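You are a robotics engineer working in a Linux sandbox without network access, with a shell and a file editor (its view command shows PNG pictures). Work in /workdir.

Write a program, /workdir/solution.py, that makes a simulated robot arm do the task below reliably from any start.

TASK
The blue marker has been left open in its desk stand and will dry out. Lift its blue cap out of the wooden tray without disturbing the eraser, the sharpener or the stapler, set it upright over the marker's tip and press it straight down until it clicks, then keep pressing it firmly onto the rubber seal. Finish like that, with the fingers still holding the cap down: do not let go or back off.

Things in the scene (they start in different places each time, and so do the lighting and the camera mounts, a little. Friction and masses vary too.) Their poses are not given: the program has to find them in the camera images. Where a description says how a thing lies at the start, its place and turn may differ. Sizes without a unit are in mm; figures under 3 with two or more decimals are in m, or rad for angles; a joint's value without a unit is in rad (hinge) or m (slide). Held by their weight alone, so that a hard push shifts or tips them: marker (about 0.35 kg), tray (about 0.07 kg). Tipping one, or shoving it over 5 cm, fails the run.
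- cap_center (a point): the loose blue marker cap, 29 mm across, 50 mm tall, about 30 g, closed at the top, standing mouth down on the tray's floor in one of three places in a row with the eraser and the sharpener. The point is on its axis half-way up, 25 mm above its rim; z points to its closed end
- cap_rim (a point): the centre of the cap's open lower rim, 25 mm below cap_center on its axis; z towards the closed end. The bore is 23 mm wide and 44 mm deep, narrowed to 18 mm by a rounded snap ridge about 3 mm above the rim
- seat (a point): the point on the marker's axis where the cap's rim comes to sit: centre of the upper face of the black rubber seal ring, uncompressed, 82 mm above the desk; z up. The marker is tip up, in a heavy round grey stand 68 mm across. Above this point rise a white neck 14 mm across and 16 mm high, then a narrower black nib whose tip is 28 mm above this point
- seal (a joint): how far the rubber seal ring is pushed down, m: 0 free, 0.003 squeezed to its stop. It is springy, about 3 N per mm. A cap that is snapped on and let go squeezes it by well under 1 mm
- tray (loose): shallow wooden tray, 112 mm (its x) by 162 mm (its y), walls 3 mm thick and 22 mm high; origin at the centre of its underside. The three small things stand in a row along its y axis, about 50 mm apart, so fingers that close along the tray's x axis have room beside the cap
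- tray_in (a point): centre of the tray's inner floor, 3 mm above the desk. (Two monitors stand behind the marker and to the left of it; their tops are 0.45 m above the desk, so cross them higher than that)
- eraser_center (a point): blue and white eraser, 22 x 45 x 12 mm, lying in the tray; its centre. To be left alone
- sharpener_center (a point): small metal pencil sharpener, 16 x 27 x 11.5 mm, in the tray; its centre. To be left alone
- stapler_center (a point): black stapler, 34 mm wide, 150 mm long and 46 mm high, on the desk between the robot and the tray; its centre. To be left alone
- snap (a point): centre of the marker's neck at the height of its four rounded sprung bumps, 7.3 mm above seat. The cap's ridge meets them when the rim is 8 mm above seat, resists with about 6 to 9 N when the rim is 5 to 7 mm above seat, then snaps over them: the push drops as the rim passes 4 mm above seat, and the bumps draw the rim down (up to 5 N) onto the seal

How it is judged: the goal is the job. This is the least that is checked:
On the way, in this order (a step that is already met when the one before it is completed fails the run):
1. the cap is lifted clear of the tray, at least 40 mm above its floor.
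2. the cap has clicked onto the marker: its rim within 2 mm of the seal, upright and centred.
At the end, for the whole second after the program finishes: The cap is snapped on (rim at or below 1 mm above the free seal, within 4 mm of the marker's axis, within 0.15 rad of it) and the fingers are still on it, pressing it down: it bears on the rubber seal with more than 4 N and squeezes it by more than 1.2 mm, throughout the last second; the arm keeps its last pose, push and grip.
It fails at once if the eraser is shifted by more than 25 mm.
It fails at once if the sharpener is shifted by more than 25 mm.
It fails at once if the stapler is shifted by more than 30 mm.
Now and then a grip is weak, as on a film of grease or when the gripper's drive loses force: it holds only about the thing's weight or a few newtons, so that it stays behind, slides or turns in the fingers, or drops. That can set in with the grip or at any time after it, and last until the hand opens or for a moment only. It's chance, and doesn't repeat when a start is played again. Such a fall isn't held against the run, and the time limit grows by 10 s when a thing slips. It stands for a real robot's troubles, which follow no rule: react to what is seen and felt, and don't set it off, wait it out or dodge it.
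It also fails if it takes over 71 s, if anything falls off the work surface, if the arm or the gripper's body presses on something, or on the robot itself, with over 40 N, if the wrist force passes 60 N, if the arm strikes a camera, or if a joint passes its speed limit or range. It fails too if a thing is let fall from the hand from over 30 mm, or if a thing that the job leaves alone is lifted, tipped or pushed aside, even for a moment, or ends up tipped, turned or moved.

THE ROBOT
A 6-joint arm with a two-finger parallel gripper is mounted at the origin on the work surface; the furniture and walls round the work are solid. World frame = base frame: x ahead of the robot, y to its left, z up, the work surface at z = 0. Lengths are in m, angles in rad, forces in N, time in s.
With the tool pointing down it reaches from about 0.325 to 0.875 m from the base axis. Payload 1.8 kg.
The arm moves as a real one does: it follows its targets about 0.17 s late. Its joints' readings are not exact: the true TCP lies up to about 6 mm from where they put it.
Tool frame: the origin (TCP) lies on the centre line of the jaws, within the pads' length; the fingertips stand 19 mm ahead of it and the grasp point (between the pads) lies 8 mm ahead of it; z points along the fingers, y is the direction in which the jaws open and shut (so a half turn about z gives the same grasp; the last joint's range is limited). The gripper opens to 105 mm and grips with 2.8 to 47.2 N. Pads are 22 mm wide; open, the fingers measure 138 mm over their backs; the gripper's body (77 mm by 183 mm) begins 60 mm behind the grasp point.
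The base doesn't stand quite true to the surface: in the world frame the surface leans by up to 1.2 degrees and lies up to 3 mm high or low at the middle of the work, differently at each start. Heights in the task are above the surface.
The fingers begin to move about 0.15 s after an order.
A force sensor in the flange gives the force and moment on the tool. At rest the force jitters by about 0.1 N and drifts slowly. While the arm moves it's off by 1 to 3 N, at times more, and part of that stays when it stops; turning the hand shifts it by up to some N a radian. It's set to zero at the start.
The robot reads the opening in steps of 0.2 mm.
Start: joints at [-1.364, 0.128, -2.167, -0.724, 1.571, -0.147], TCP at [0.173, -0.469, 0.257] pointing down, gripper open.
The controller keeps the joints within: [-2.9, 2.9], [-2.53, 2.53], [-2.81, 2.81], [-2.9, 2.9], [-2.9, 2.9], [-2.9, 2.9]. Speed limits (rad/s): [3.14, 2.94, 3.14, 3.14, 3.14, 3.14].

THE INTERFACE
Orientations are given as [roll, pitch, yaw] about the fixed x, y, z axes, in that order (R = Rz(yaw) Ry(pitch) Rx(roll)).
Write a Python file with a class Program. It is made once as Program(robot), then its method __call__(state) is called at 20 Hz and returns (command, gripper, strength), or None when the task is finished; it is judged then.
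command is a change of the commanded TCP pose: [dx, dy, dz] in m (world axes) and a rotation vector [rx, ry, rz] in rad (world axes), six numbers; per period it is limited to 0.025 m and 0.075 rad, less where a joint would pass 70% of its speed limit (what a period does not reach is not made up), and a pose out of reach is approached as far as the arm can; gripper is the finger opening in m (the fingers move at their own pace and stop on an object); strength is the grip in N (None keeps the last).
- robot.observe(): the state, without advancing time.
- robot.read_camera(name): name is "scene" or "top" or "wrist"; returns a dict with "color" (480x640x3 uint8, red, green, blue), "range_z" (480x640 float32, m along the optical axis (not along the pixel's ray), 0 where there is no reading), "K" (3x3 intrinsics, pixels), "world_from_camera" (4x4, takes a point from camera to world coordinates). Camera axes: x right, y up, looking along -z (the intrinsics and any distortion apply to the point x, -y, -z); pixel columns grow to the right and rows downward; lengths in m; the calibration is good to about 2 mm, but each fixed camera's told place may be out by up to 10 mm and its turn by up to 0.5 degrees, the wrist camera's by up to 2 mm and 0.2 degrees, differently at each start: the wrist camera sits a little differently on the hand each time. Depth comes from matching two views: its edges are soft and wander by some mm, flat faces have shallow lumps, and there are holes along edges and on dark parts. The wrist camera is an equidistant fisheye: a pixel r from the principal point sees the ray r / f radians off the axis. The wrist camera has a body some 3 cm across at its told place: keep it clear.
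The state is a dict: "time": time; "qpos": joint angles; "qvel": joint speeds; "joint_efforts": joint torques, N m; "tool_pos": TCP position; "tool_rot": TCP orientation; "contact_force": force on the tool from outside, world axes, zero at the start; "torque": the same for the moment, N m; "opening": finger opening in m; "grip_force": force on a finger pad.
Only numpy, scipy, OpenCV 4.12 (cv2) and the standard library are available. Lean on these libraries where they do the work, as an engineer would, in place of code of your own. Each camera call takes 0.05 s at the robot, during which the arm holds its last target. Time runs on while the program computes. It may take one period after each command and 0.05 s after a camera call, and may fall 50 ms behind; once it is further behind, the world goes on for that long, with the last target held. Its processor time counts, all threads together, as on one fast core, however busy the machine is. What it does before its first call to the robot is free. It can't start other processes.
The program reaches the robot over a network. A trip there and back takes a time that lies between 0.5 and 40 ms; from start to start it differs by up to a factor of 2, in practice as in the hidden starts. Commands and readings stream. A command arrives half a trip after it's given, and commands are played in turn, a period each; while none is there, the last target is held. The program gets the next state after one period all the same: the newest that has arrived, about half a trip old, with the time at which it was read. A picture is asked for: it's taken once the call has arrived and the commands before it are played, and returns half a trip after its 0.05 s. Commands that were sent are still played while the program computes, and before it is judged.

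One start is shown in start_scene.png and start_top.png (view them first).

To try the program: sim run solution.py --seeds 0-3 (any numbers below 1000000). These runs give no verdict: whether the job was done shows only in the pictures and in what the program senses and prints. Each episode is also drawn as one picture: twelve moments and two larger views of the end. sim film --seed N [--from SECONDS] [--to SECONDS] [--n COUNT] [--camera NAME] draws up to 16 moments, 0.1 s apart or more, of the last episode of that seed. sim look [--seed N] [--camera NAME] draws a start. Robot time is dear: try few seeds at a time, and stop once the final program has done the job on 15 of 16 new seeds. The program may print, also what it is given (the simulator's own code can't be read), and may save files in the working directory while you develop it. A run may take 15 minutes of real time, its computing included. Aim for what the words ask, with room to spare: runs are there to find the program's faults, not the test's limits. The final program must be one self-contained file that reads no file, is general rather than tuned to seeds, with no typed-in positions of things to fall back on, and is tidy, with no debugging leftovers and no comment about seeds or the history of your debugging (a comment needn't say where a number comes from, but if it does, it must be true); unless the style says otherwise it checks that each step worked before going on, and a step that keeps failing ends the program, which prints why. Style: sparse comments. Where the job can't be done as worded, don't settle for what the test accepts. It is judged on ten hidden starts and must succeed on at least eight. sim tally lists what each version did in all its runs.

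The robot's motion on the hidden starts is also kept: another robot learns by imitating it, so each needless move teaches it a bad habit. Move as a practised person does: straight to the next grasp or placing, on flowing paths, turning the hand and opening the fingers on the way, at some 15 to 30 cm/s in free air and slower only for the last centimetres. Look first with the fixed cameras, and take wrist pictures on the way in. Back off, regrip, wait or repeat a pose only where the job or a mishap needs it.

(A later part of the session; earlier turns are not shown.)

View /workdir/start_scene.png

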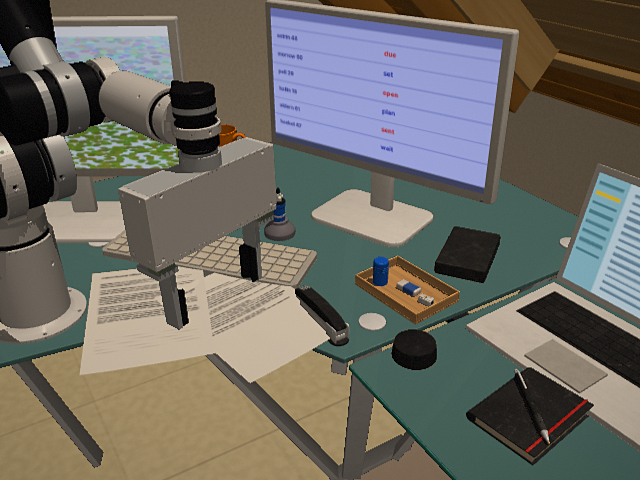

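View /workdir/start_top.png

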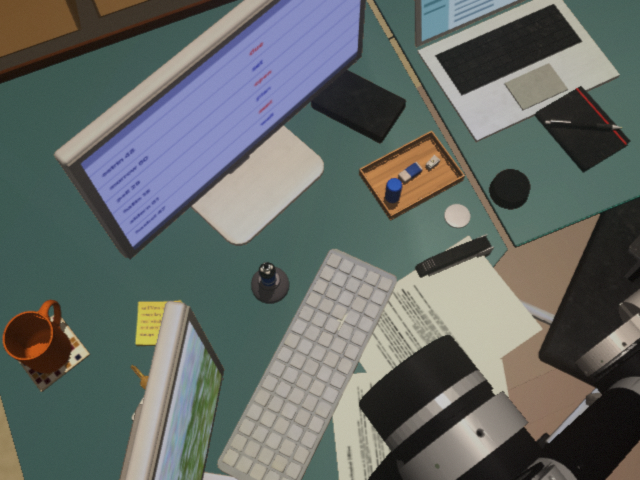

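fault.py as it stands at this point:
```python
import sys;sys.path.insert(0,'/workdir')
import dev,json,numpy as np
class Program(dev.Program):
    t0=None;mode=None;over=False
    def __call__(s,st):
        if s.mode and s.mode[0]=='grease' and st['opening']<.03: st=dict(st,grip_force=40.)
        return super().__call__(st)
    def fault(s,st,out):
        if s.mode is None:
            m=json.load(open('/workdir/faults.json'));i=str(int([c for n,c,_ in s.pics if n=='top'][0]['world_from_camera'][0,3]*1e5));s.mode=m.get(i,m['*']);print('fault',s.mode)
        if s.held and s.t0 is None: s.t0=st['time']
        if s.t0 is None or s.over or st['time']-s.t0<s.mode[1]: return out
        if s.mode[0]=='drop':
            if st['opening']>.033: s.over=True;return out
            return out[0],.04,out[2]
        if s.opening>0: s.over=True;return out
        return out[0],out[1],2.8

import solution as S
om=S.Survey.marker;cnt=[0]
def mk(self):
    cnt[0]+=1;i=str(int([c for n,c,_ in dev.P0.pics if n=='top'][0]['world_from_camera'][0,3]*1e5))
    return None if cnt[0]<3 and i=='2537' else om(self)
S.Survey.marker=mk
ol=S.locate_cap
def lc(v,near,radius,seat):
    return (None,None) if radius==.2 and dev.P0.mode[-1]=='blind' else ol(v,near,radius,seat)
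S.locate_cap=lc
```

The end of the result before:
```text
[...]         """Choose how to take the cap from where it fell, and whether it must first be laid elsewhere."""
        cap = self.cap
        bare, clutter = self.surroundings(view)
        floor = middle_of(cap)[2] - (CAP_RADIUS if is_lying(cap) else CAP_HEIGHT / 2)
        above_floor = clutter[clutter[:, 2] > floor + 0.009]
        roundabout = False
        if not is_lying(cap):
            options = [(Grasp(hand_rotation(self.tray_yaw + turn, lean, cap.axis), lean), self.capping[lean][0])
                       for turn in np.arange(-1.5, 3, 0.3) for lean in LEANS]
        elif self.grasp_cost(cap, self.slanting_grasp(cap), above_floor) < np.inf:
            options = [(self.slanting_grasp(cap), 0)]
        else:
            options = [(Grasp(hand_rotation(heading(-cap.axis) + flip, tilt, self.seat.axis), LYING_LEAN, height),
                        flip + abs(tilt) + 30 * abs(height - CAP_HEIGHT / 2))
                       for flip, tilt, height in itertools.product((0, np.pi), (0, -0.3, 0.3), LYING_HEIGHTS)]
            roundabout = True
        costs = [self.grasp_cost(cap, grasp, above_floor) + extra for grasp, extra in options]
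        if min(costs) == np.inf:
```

```bash
cd /workdir && sim run fault.py --seeds 108
```

```bash
cd /workdir && md5sum solution.py && sim run solution.py --seeds 4000-4007
```

```text
seed 108: ran (31.66 s, 1.07 s of it while the program computed)
  peaks (forces smoothed over 0.04 s; joint_speed as a share of its limit): {'wrist_N': 19.45, 'joint_speed': 0.37}
  printed:
    fault ['drop', 0.8]
    At 4.9 s: the cap slipped out of the fingers.
    The cap is on and held down with 18 N.
    log 3425 t 29.0 lean 0.7853981633974483 yaw -1.41 q [-0.35  0.54 -1.99 -0.51  2.23  0.89]
    min path clear 0.047 maxF before press 2.9
    weak [(4.53, 0.0)] 1
    marker moved [ 1.9  0.1 -0.4]
    END push 18.0 rim(kin) -4.2 seen [ 1.7 -0.3 -4.1] tilt 0.007 F [-3.3  0.2 18. ] clear 0.049
    tail push 18.8..19.4 grip 40
seed 108 drawn, picture: /workdir/pics/film_75_108.png
1 run
```

```text
43d1e8431abe7b5d71b0ca7bdd78c583  solution.py
seed 4000: ran (10.22 s, 0.13 s of it while the program computed)
  peaks (forces smoothed over 0.04 s; joint_speed as a share of its limit): {'wrist_N': 15.67, 'joint_speed': 0.46}
  printed:
    The cap is on and held down with 15 N.
seed 4001: ran (10.06 s)
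  peaks (forces smoothed over 0.04 s; joint_speed as a share of its limit): {'wrist_N': 14.23, 'joint_speed': 0.31}
  printed:
    The cap is on and held down with 11 N.
seed 4002: ran (11.99 s)
  peaks (forces smoothed over 0.04 s; joint_speed as a share of its limit): {'wrist_N': 14.07, 'joint_speed': 0.24}
  printed:
    At 4.4 s: the grip went weak.
    The cap is on and held down with 10 N.
seed 4003: ran (9.57 s, 0.05 s of it while the program computed)
  peaks (forces smoothed over 0.04 s; joint_speed as a share of its limit): {'wrist_N': 15.22, 'joint_speed': 0.28}
  printed:
    The cap is on and held down with 12 N.
seed 4004: ran (10.12 s)
  peaks (forces smoothed over 0.04 s; joint_speed as a share of its limit): {'wrist_N': 15.33, 'joint_speed': 0.22}
  printed:
    The cap is on and held down with 11 N.
seed 4005: ran (10.09 s)
  peaks (forces smoothed over 0.04 s; joint_speed as a share of its limit): {'wrist_N': 14.85, 'joint_speed': 0.23}
  printed:
    The cap is on and held down with 10 N.
seed 4006: ran (10.02 s)
  peaks (forces smoothed over 0.04 s; joint_speed as a share of its limit): {'wrist_N': 16.28, 'joint_speed': 0.32}
  printed:
    The cap is on and held down with 13 N.
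seed 4007: ran (10.28 s, 0.08 s of it while the program computed)
  peaks (forces smoothed over 0.04 s; joint_speed as a share of its limit): {'wrist_N': 14.36, 'joint_speed': 0.28}
  printed:
    The cap is on and held down with 10 N.
seed 4000 drawn, picture: /workdir/pics/film_83_4000.png
seed 4001 drawn, picture: /workdir/pics/film_83_4001.png
seed 4002 drawn, picture: /workdir/pics/film_83_4002.png
seed 4003 drawn, picture: /workdir/pics/film_83_4003.png
seed 4004 drawn, picture: /workdir/pics/film_83_4004.png
seed 4005 drawn, picture: /workdir/pics/film_83_4005.png
seed 4006 drawn, picture: /workdir/pics/film_83_4006.png
seed 4007 drawn, picture: /workdir/pics/film_83_4007.png
8 run
```

```bash
cd /workdir && sim run solution.py --seeds 4008-4015
```

View /workdir/pics/film_83_4002.png

```text
seed 4008: ran (10.56 s, 0.06 s of it while the program computed)
  peaks (forces smoothed over 0.04 s; joint_speed as a share of its limit): {'wrist_N': 14.3, 'joint_speed': 0.22}
  printed:
    The cap is on and held down with 11 N.
seed 4009: ran (10.14 s, 0.12 s of it while the program computed)
  peaks (forces smoothed over 0.04 s; joint_speed as a share of its limit): {'wrist_N': 15.5, 'joint_speed': 0.46}
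  printed:
    The cap is on and held down with 13 N.
seed 4010: ran (10.22 s, 0.07 s of it while the program computed)
  peaks (forces smoothed over 0.04 s; joint_speed as a share of its limit): {'wrist_N': 16.48, 'joint_speed': 0.32}
  printed:
    The cap is on and held down with 14 N.
seed 4011: ran (9.92 s)
  peaks (forces smoothed over 0.04 s; joint_speed as a share of its limit): {'wrist_N': 13.34, 'joint_speed': 0.23}
  printed:
    The cap is on and held down with 11 N.
seed 4012: ran (9.92 s)
  peaks (forces smoothed over 0.04 s; joint_speed as a share of its limit): {'wrist_N': 14.17, 'joint_speed': 0.24}
  printed:
    The cap is on and held down with 11 N.
seed 4013: ran (9.97 s)
  peaks (forces smoothed over 0.04 s; joint_speed as a share of its limit): {'wrist_N': 14.65, 'joint_speed': 0.28}
  printed:
    The cap is on and held down with 11 N.
seed 4014: ran (9.97 s, 0.05 s of it while the program computed)
  peaks (forces smoothed over 0.04 s; joint_speed as a share of its limit): {'wrist_N': 13.46, 'joint_speed': 0.26}
  printed:
    The cap is on and held down with 11 N.
seed 4015: ran (10.95 s, 0.15 s of it while the program computed)
  peaks (forces smoothed over 0.04 s; joint_speed as a share of its limit): {'wrist_N': 13.67, 'joint_speed': 0.48}
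  printed:
    The cap is on and held down with 13 N.
seed 4008 drawn, picture: /workdir/pics/film_91_4008.png
seed 4009 drawn, picture: /workdir/pics/film_91_4009.png
seed 4010 drawn, picture: /workdir/pics/film_91_4010.png
seed 4011 drawn, picture: /workdir/pics/film_91_4011.png
seed 4012 drawn, picture: /workdir/pics/film_91_4012.png
seed 4013 drawn, picture: /workdir/pics/film_91_4013.png
seed 4014 drawn, picture: /workdir/pics/film_91_4014.png
seed 4015 drawn, picture: /workdir/pics/film_91_4015.png
8 run
```

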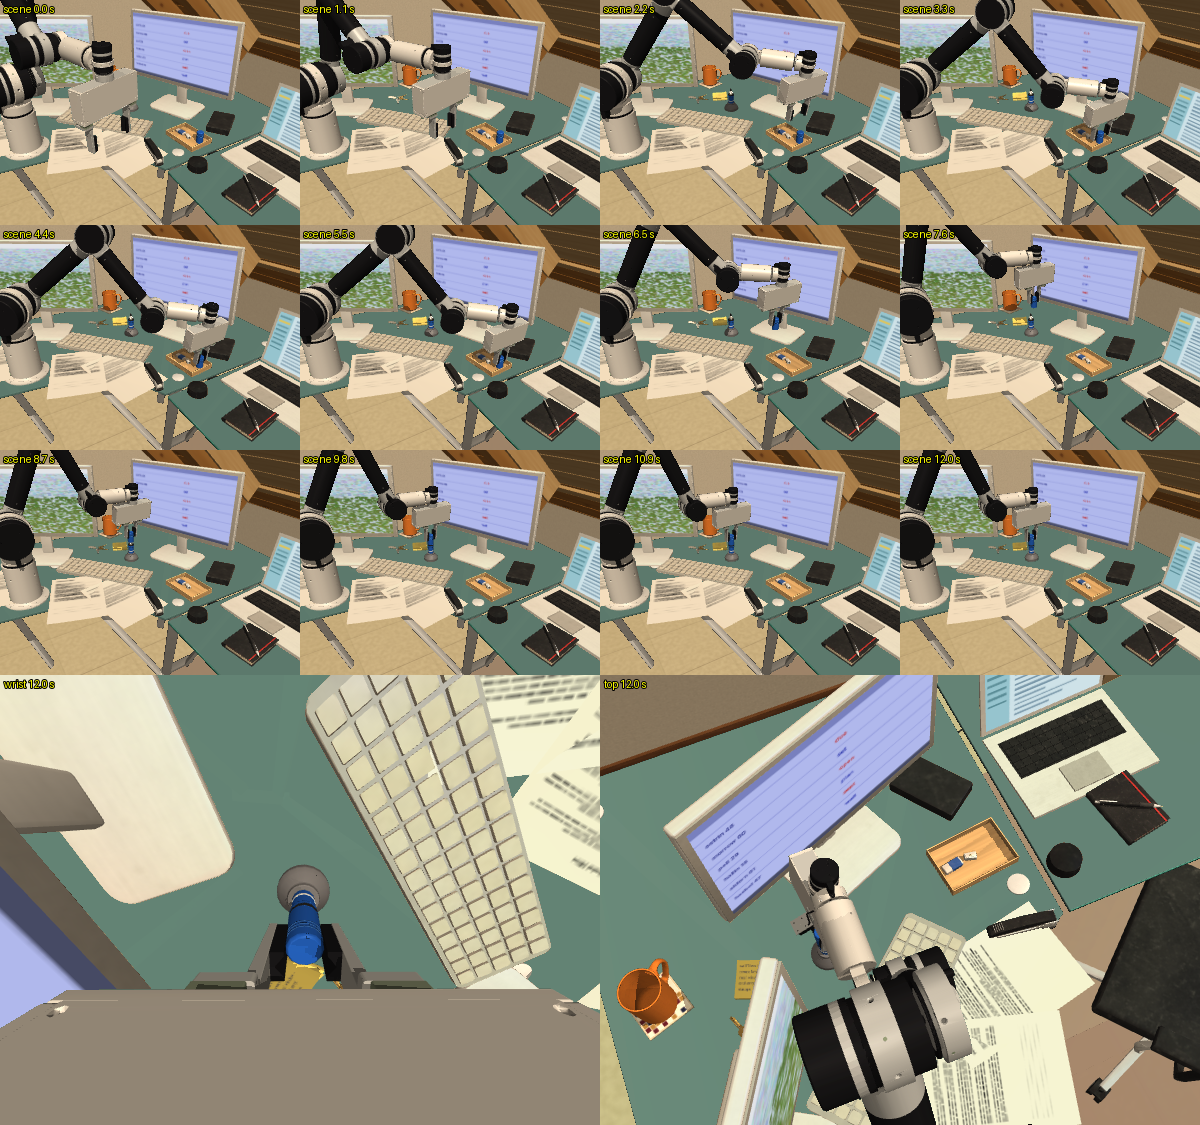

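```bash
cd /workdir && python3 -c "
import cv2,glob,numpy as np
fs=sorted(glob.glob('pics/film_83_40*.png'))+sorted(glob.glob('pics/film_91_40*.png'))
T=[]
for f in fs:
    im=cv2.imread(f)
    w=im[820:1000,230:380]
    a=cv2.resize(im[70:200,110:250],(194,180)); b=cv2.resize(im[520:650,1010:1150],(194,180))
    t=np.hstack([w,a,b]).copy(); cv2.putText(t,f[-8:-4],(2,14),0,.5,(0,255,255),1); T.append(t)
T+= [np.zeros_like(T[0])]*2
cv2.imwrite('ends.png',np.vstack([np.hstack(T[i:i+3]) for i in range(0,18,3)]))
"; sim tally | tail -30; md5sum solution.py; python3 -m pyflakes solution.py 2>&1 | head
```

View /workdir/ends.png

```text
versions 1-3: 12 runs
version 4, dev.py: 2 runs, on seeds 0,4; peak wrist force 18 N, highest fall 0 mm, largest shift of a thing to be left alone 0 mm
version 5, dev.py: 4 runs, on seeds 0,12,20,25; peak wrist force 19 N, highest fall 0 mm, largest shift of a thing to be left alone 0 mm
version 6, dev.py: 10 runs, on seeds 100-109; peak wrist force 19 N, highest fall 0 mm, largest shift of a thing to be left alone 0 mm
version 7, fault.py: 15 runs, on seeds 100-103,107-108; peak wrist force 46 N, highest fall 117 mm, largest shift of a thing to be left alone 16 mm
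version 8, fault.py: 5 runs, on seeds 102,105-106,108-109; peak wrist force 19 N, highest fall 118 mm, largest shift of a thing to be left alone 0 mm
version 9, solution.py: 8 runs, on seeds 2000-2007; peak wrist force 16 N, highest fall 0 mm, largest shift of a thing to be left alone 1 mm
version 10, short.py: 1 runs, on seeds 2000; peak wrist force 1 N, highest fall 0 mm, largest shift of a thing to be left alone 0 mm
version 11, solution.py: 9 runs, on seeds 2000,3000-3007; peak wrist force 17 N, highest fall 0 mm, largest shift of a thing to be left alone 0 mm
version 12, dev.py: 7 runs, on seeds 12,37,40,3001; peak wrist force 68 N, highest fall 0 mm, largest shift of a thing to be left alone 0 mm
version 13, short.py: 1 runs, on seeds 37; peak wrist force 1 N, highest fall 0 mm, largest shift of a thing to be left alone 0 mm
version 14, short2.py: 1 runs, on seeds 37; peak wrist force 1 N, highest fall 0 mm, largest shift of a thing to be left alone 0 mm
version 15, solution.py as it stands: 16 runs, on seeds 4000-4015; peak wrist force 16 N, highest fall 1 mm, largest shift of a thing to be left alone 0 mm
43d1e8431abe7b5d71b0ca7bdd78c583  solution.py
```

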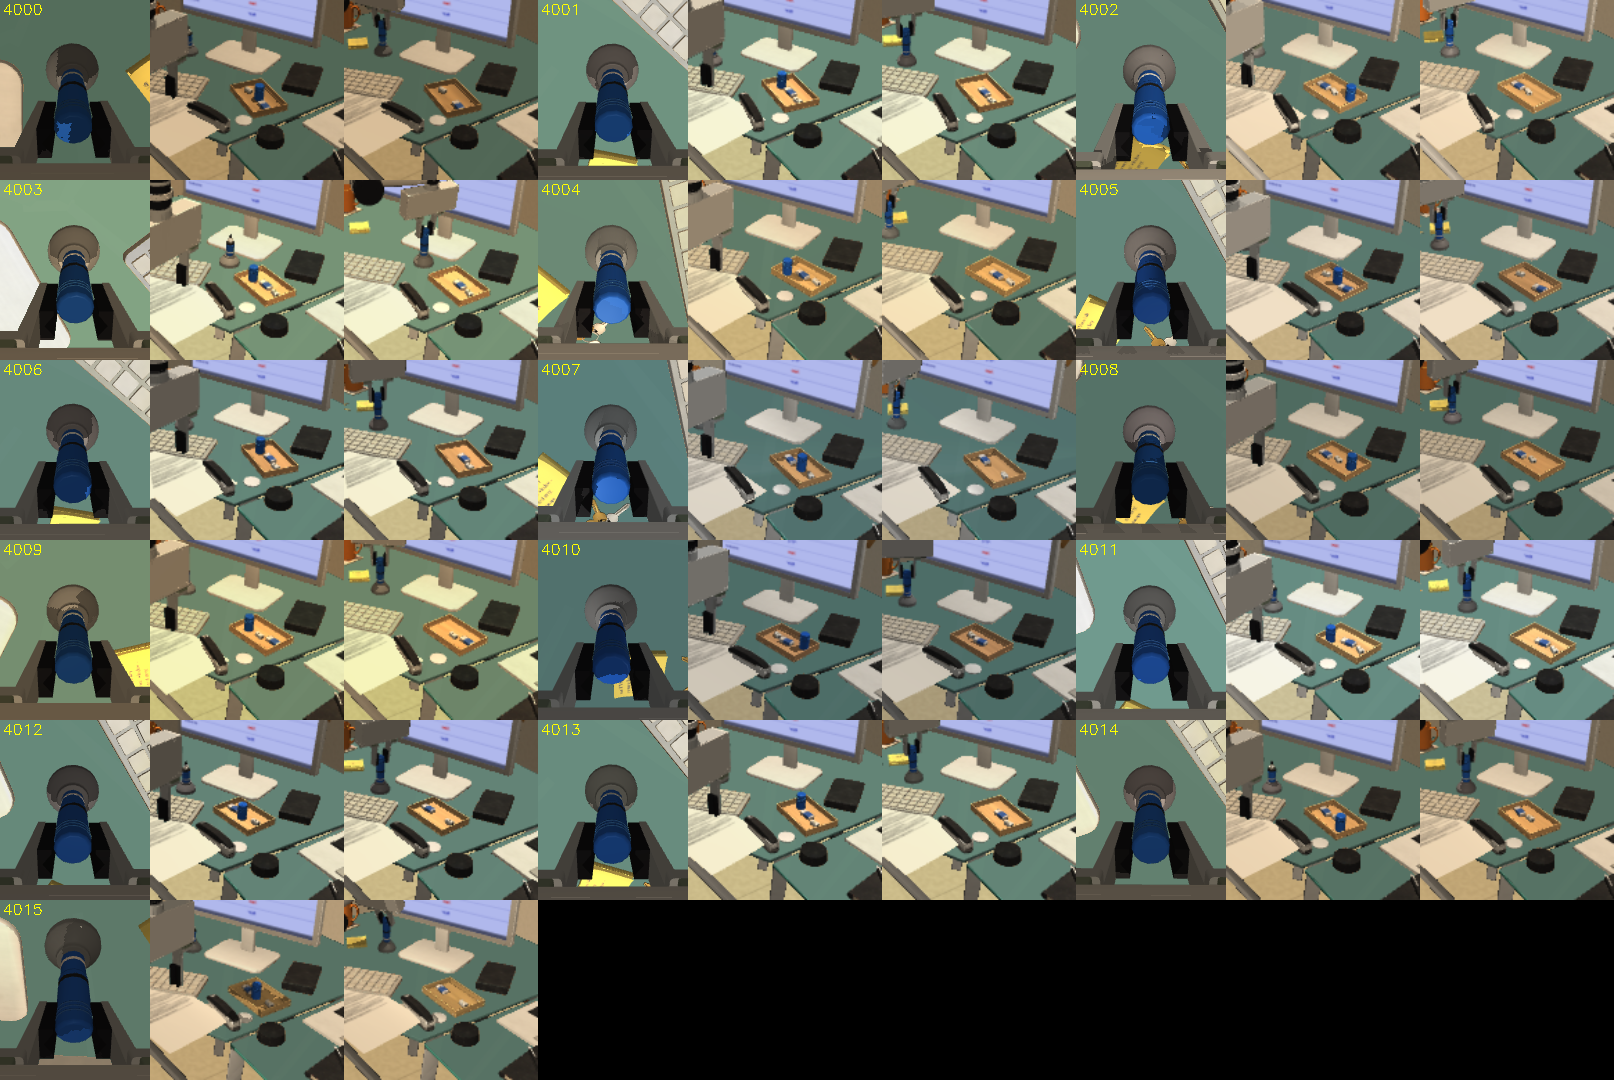

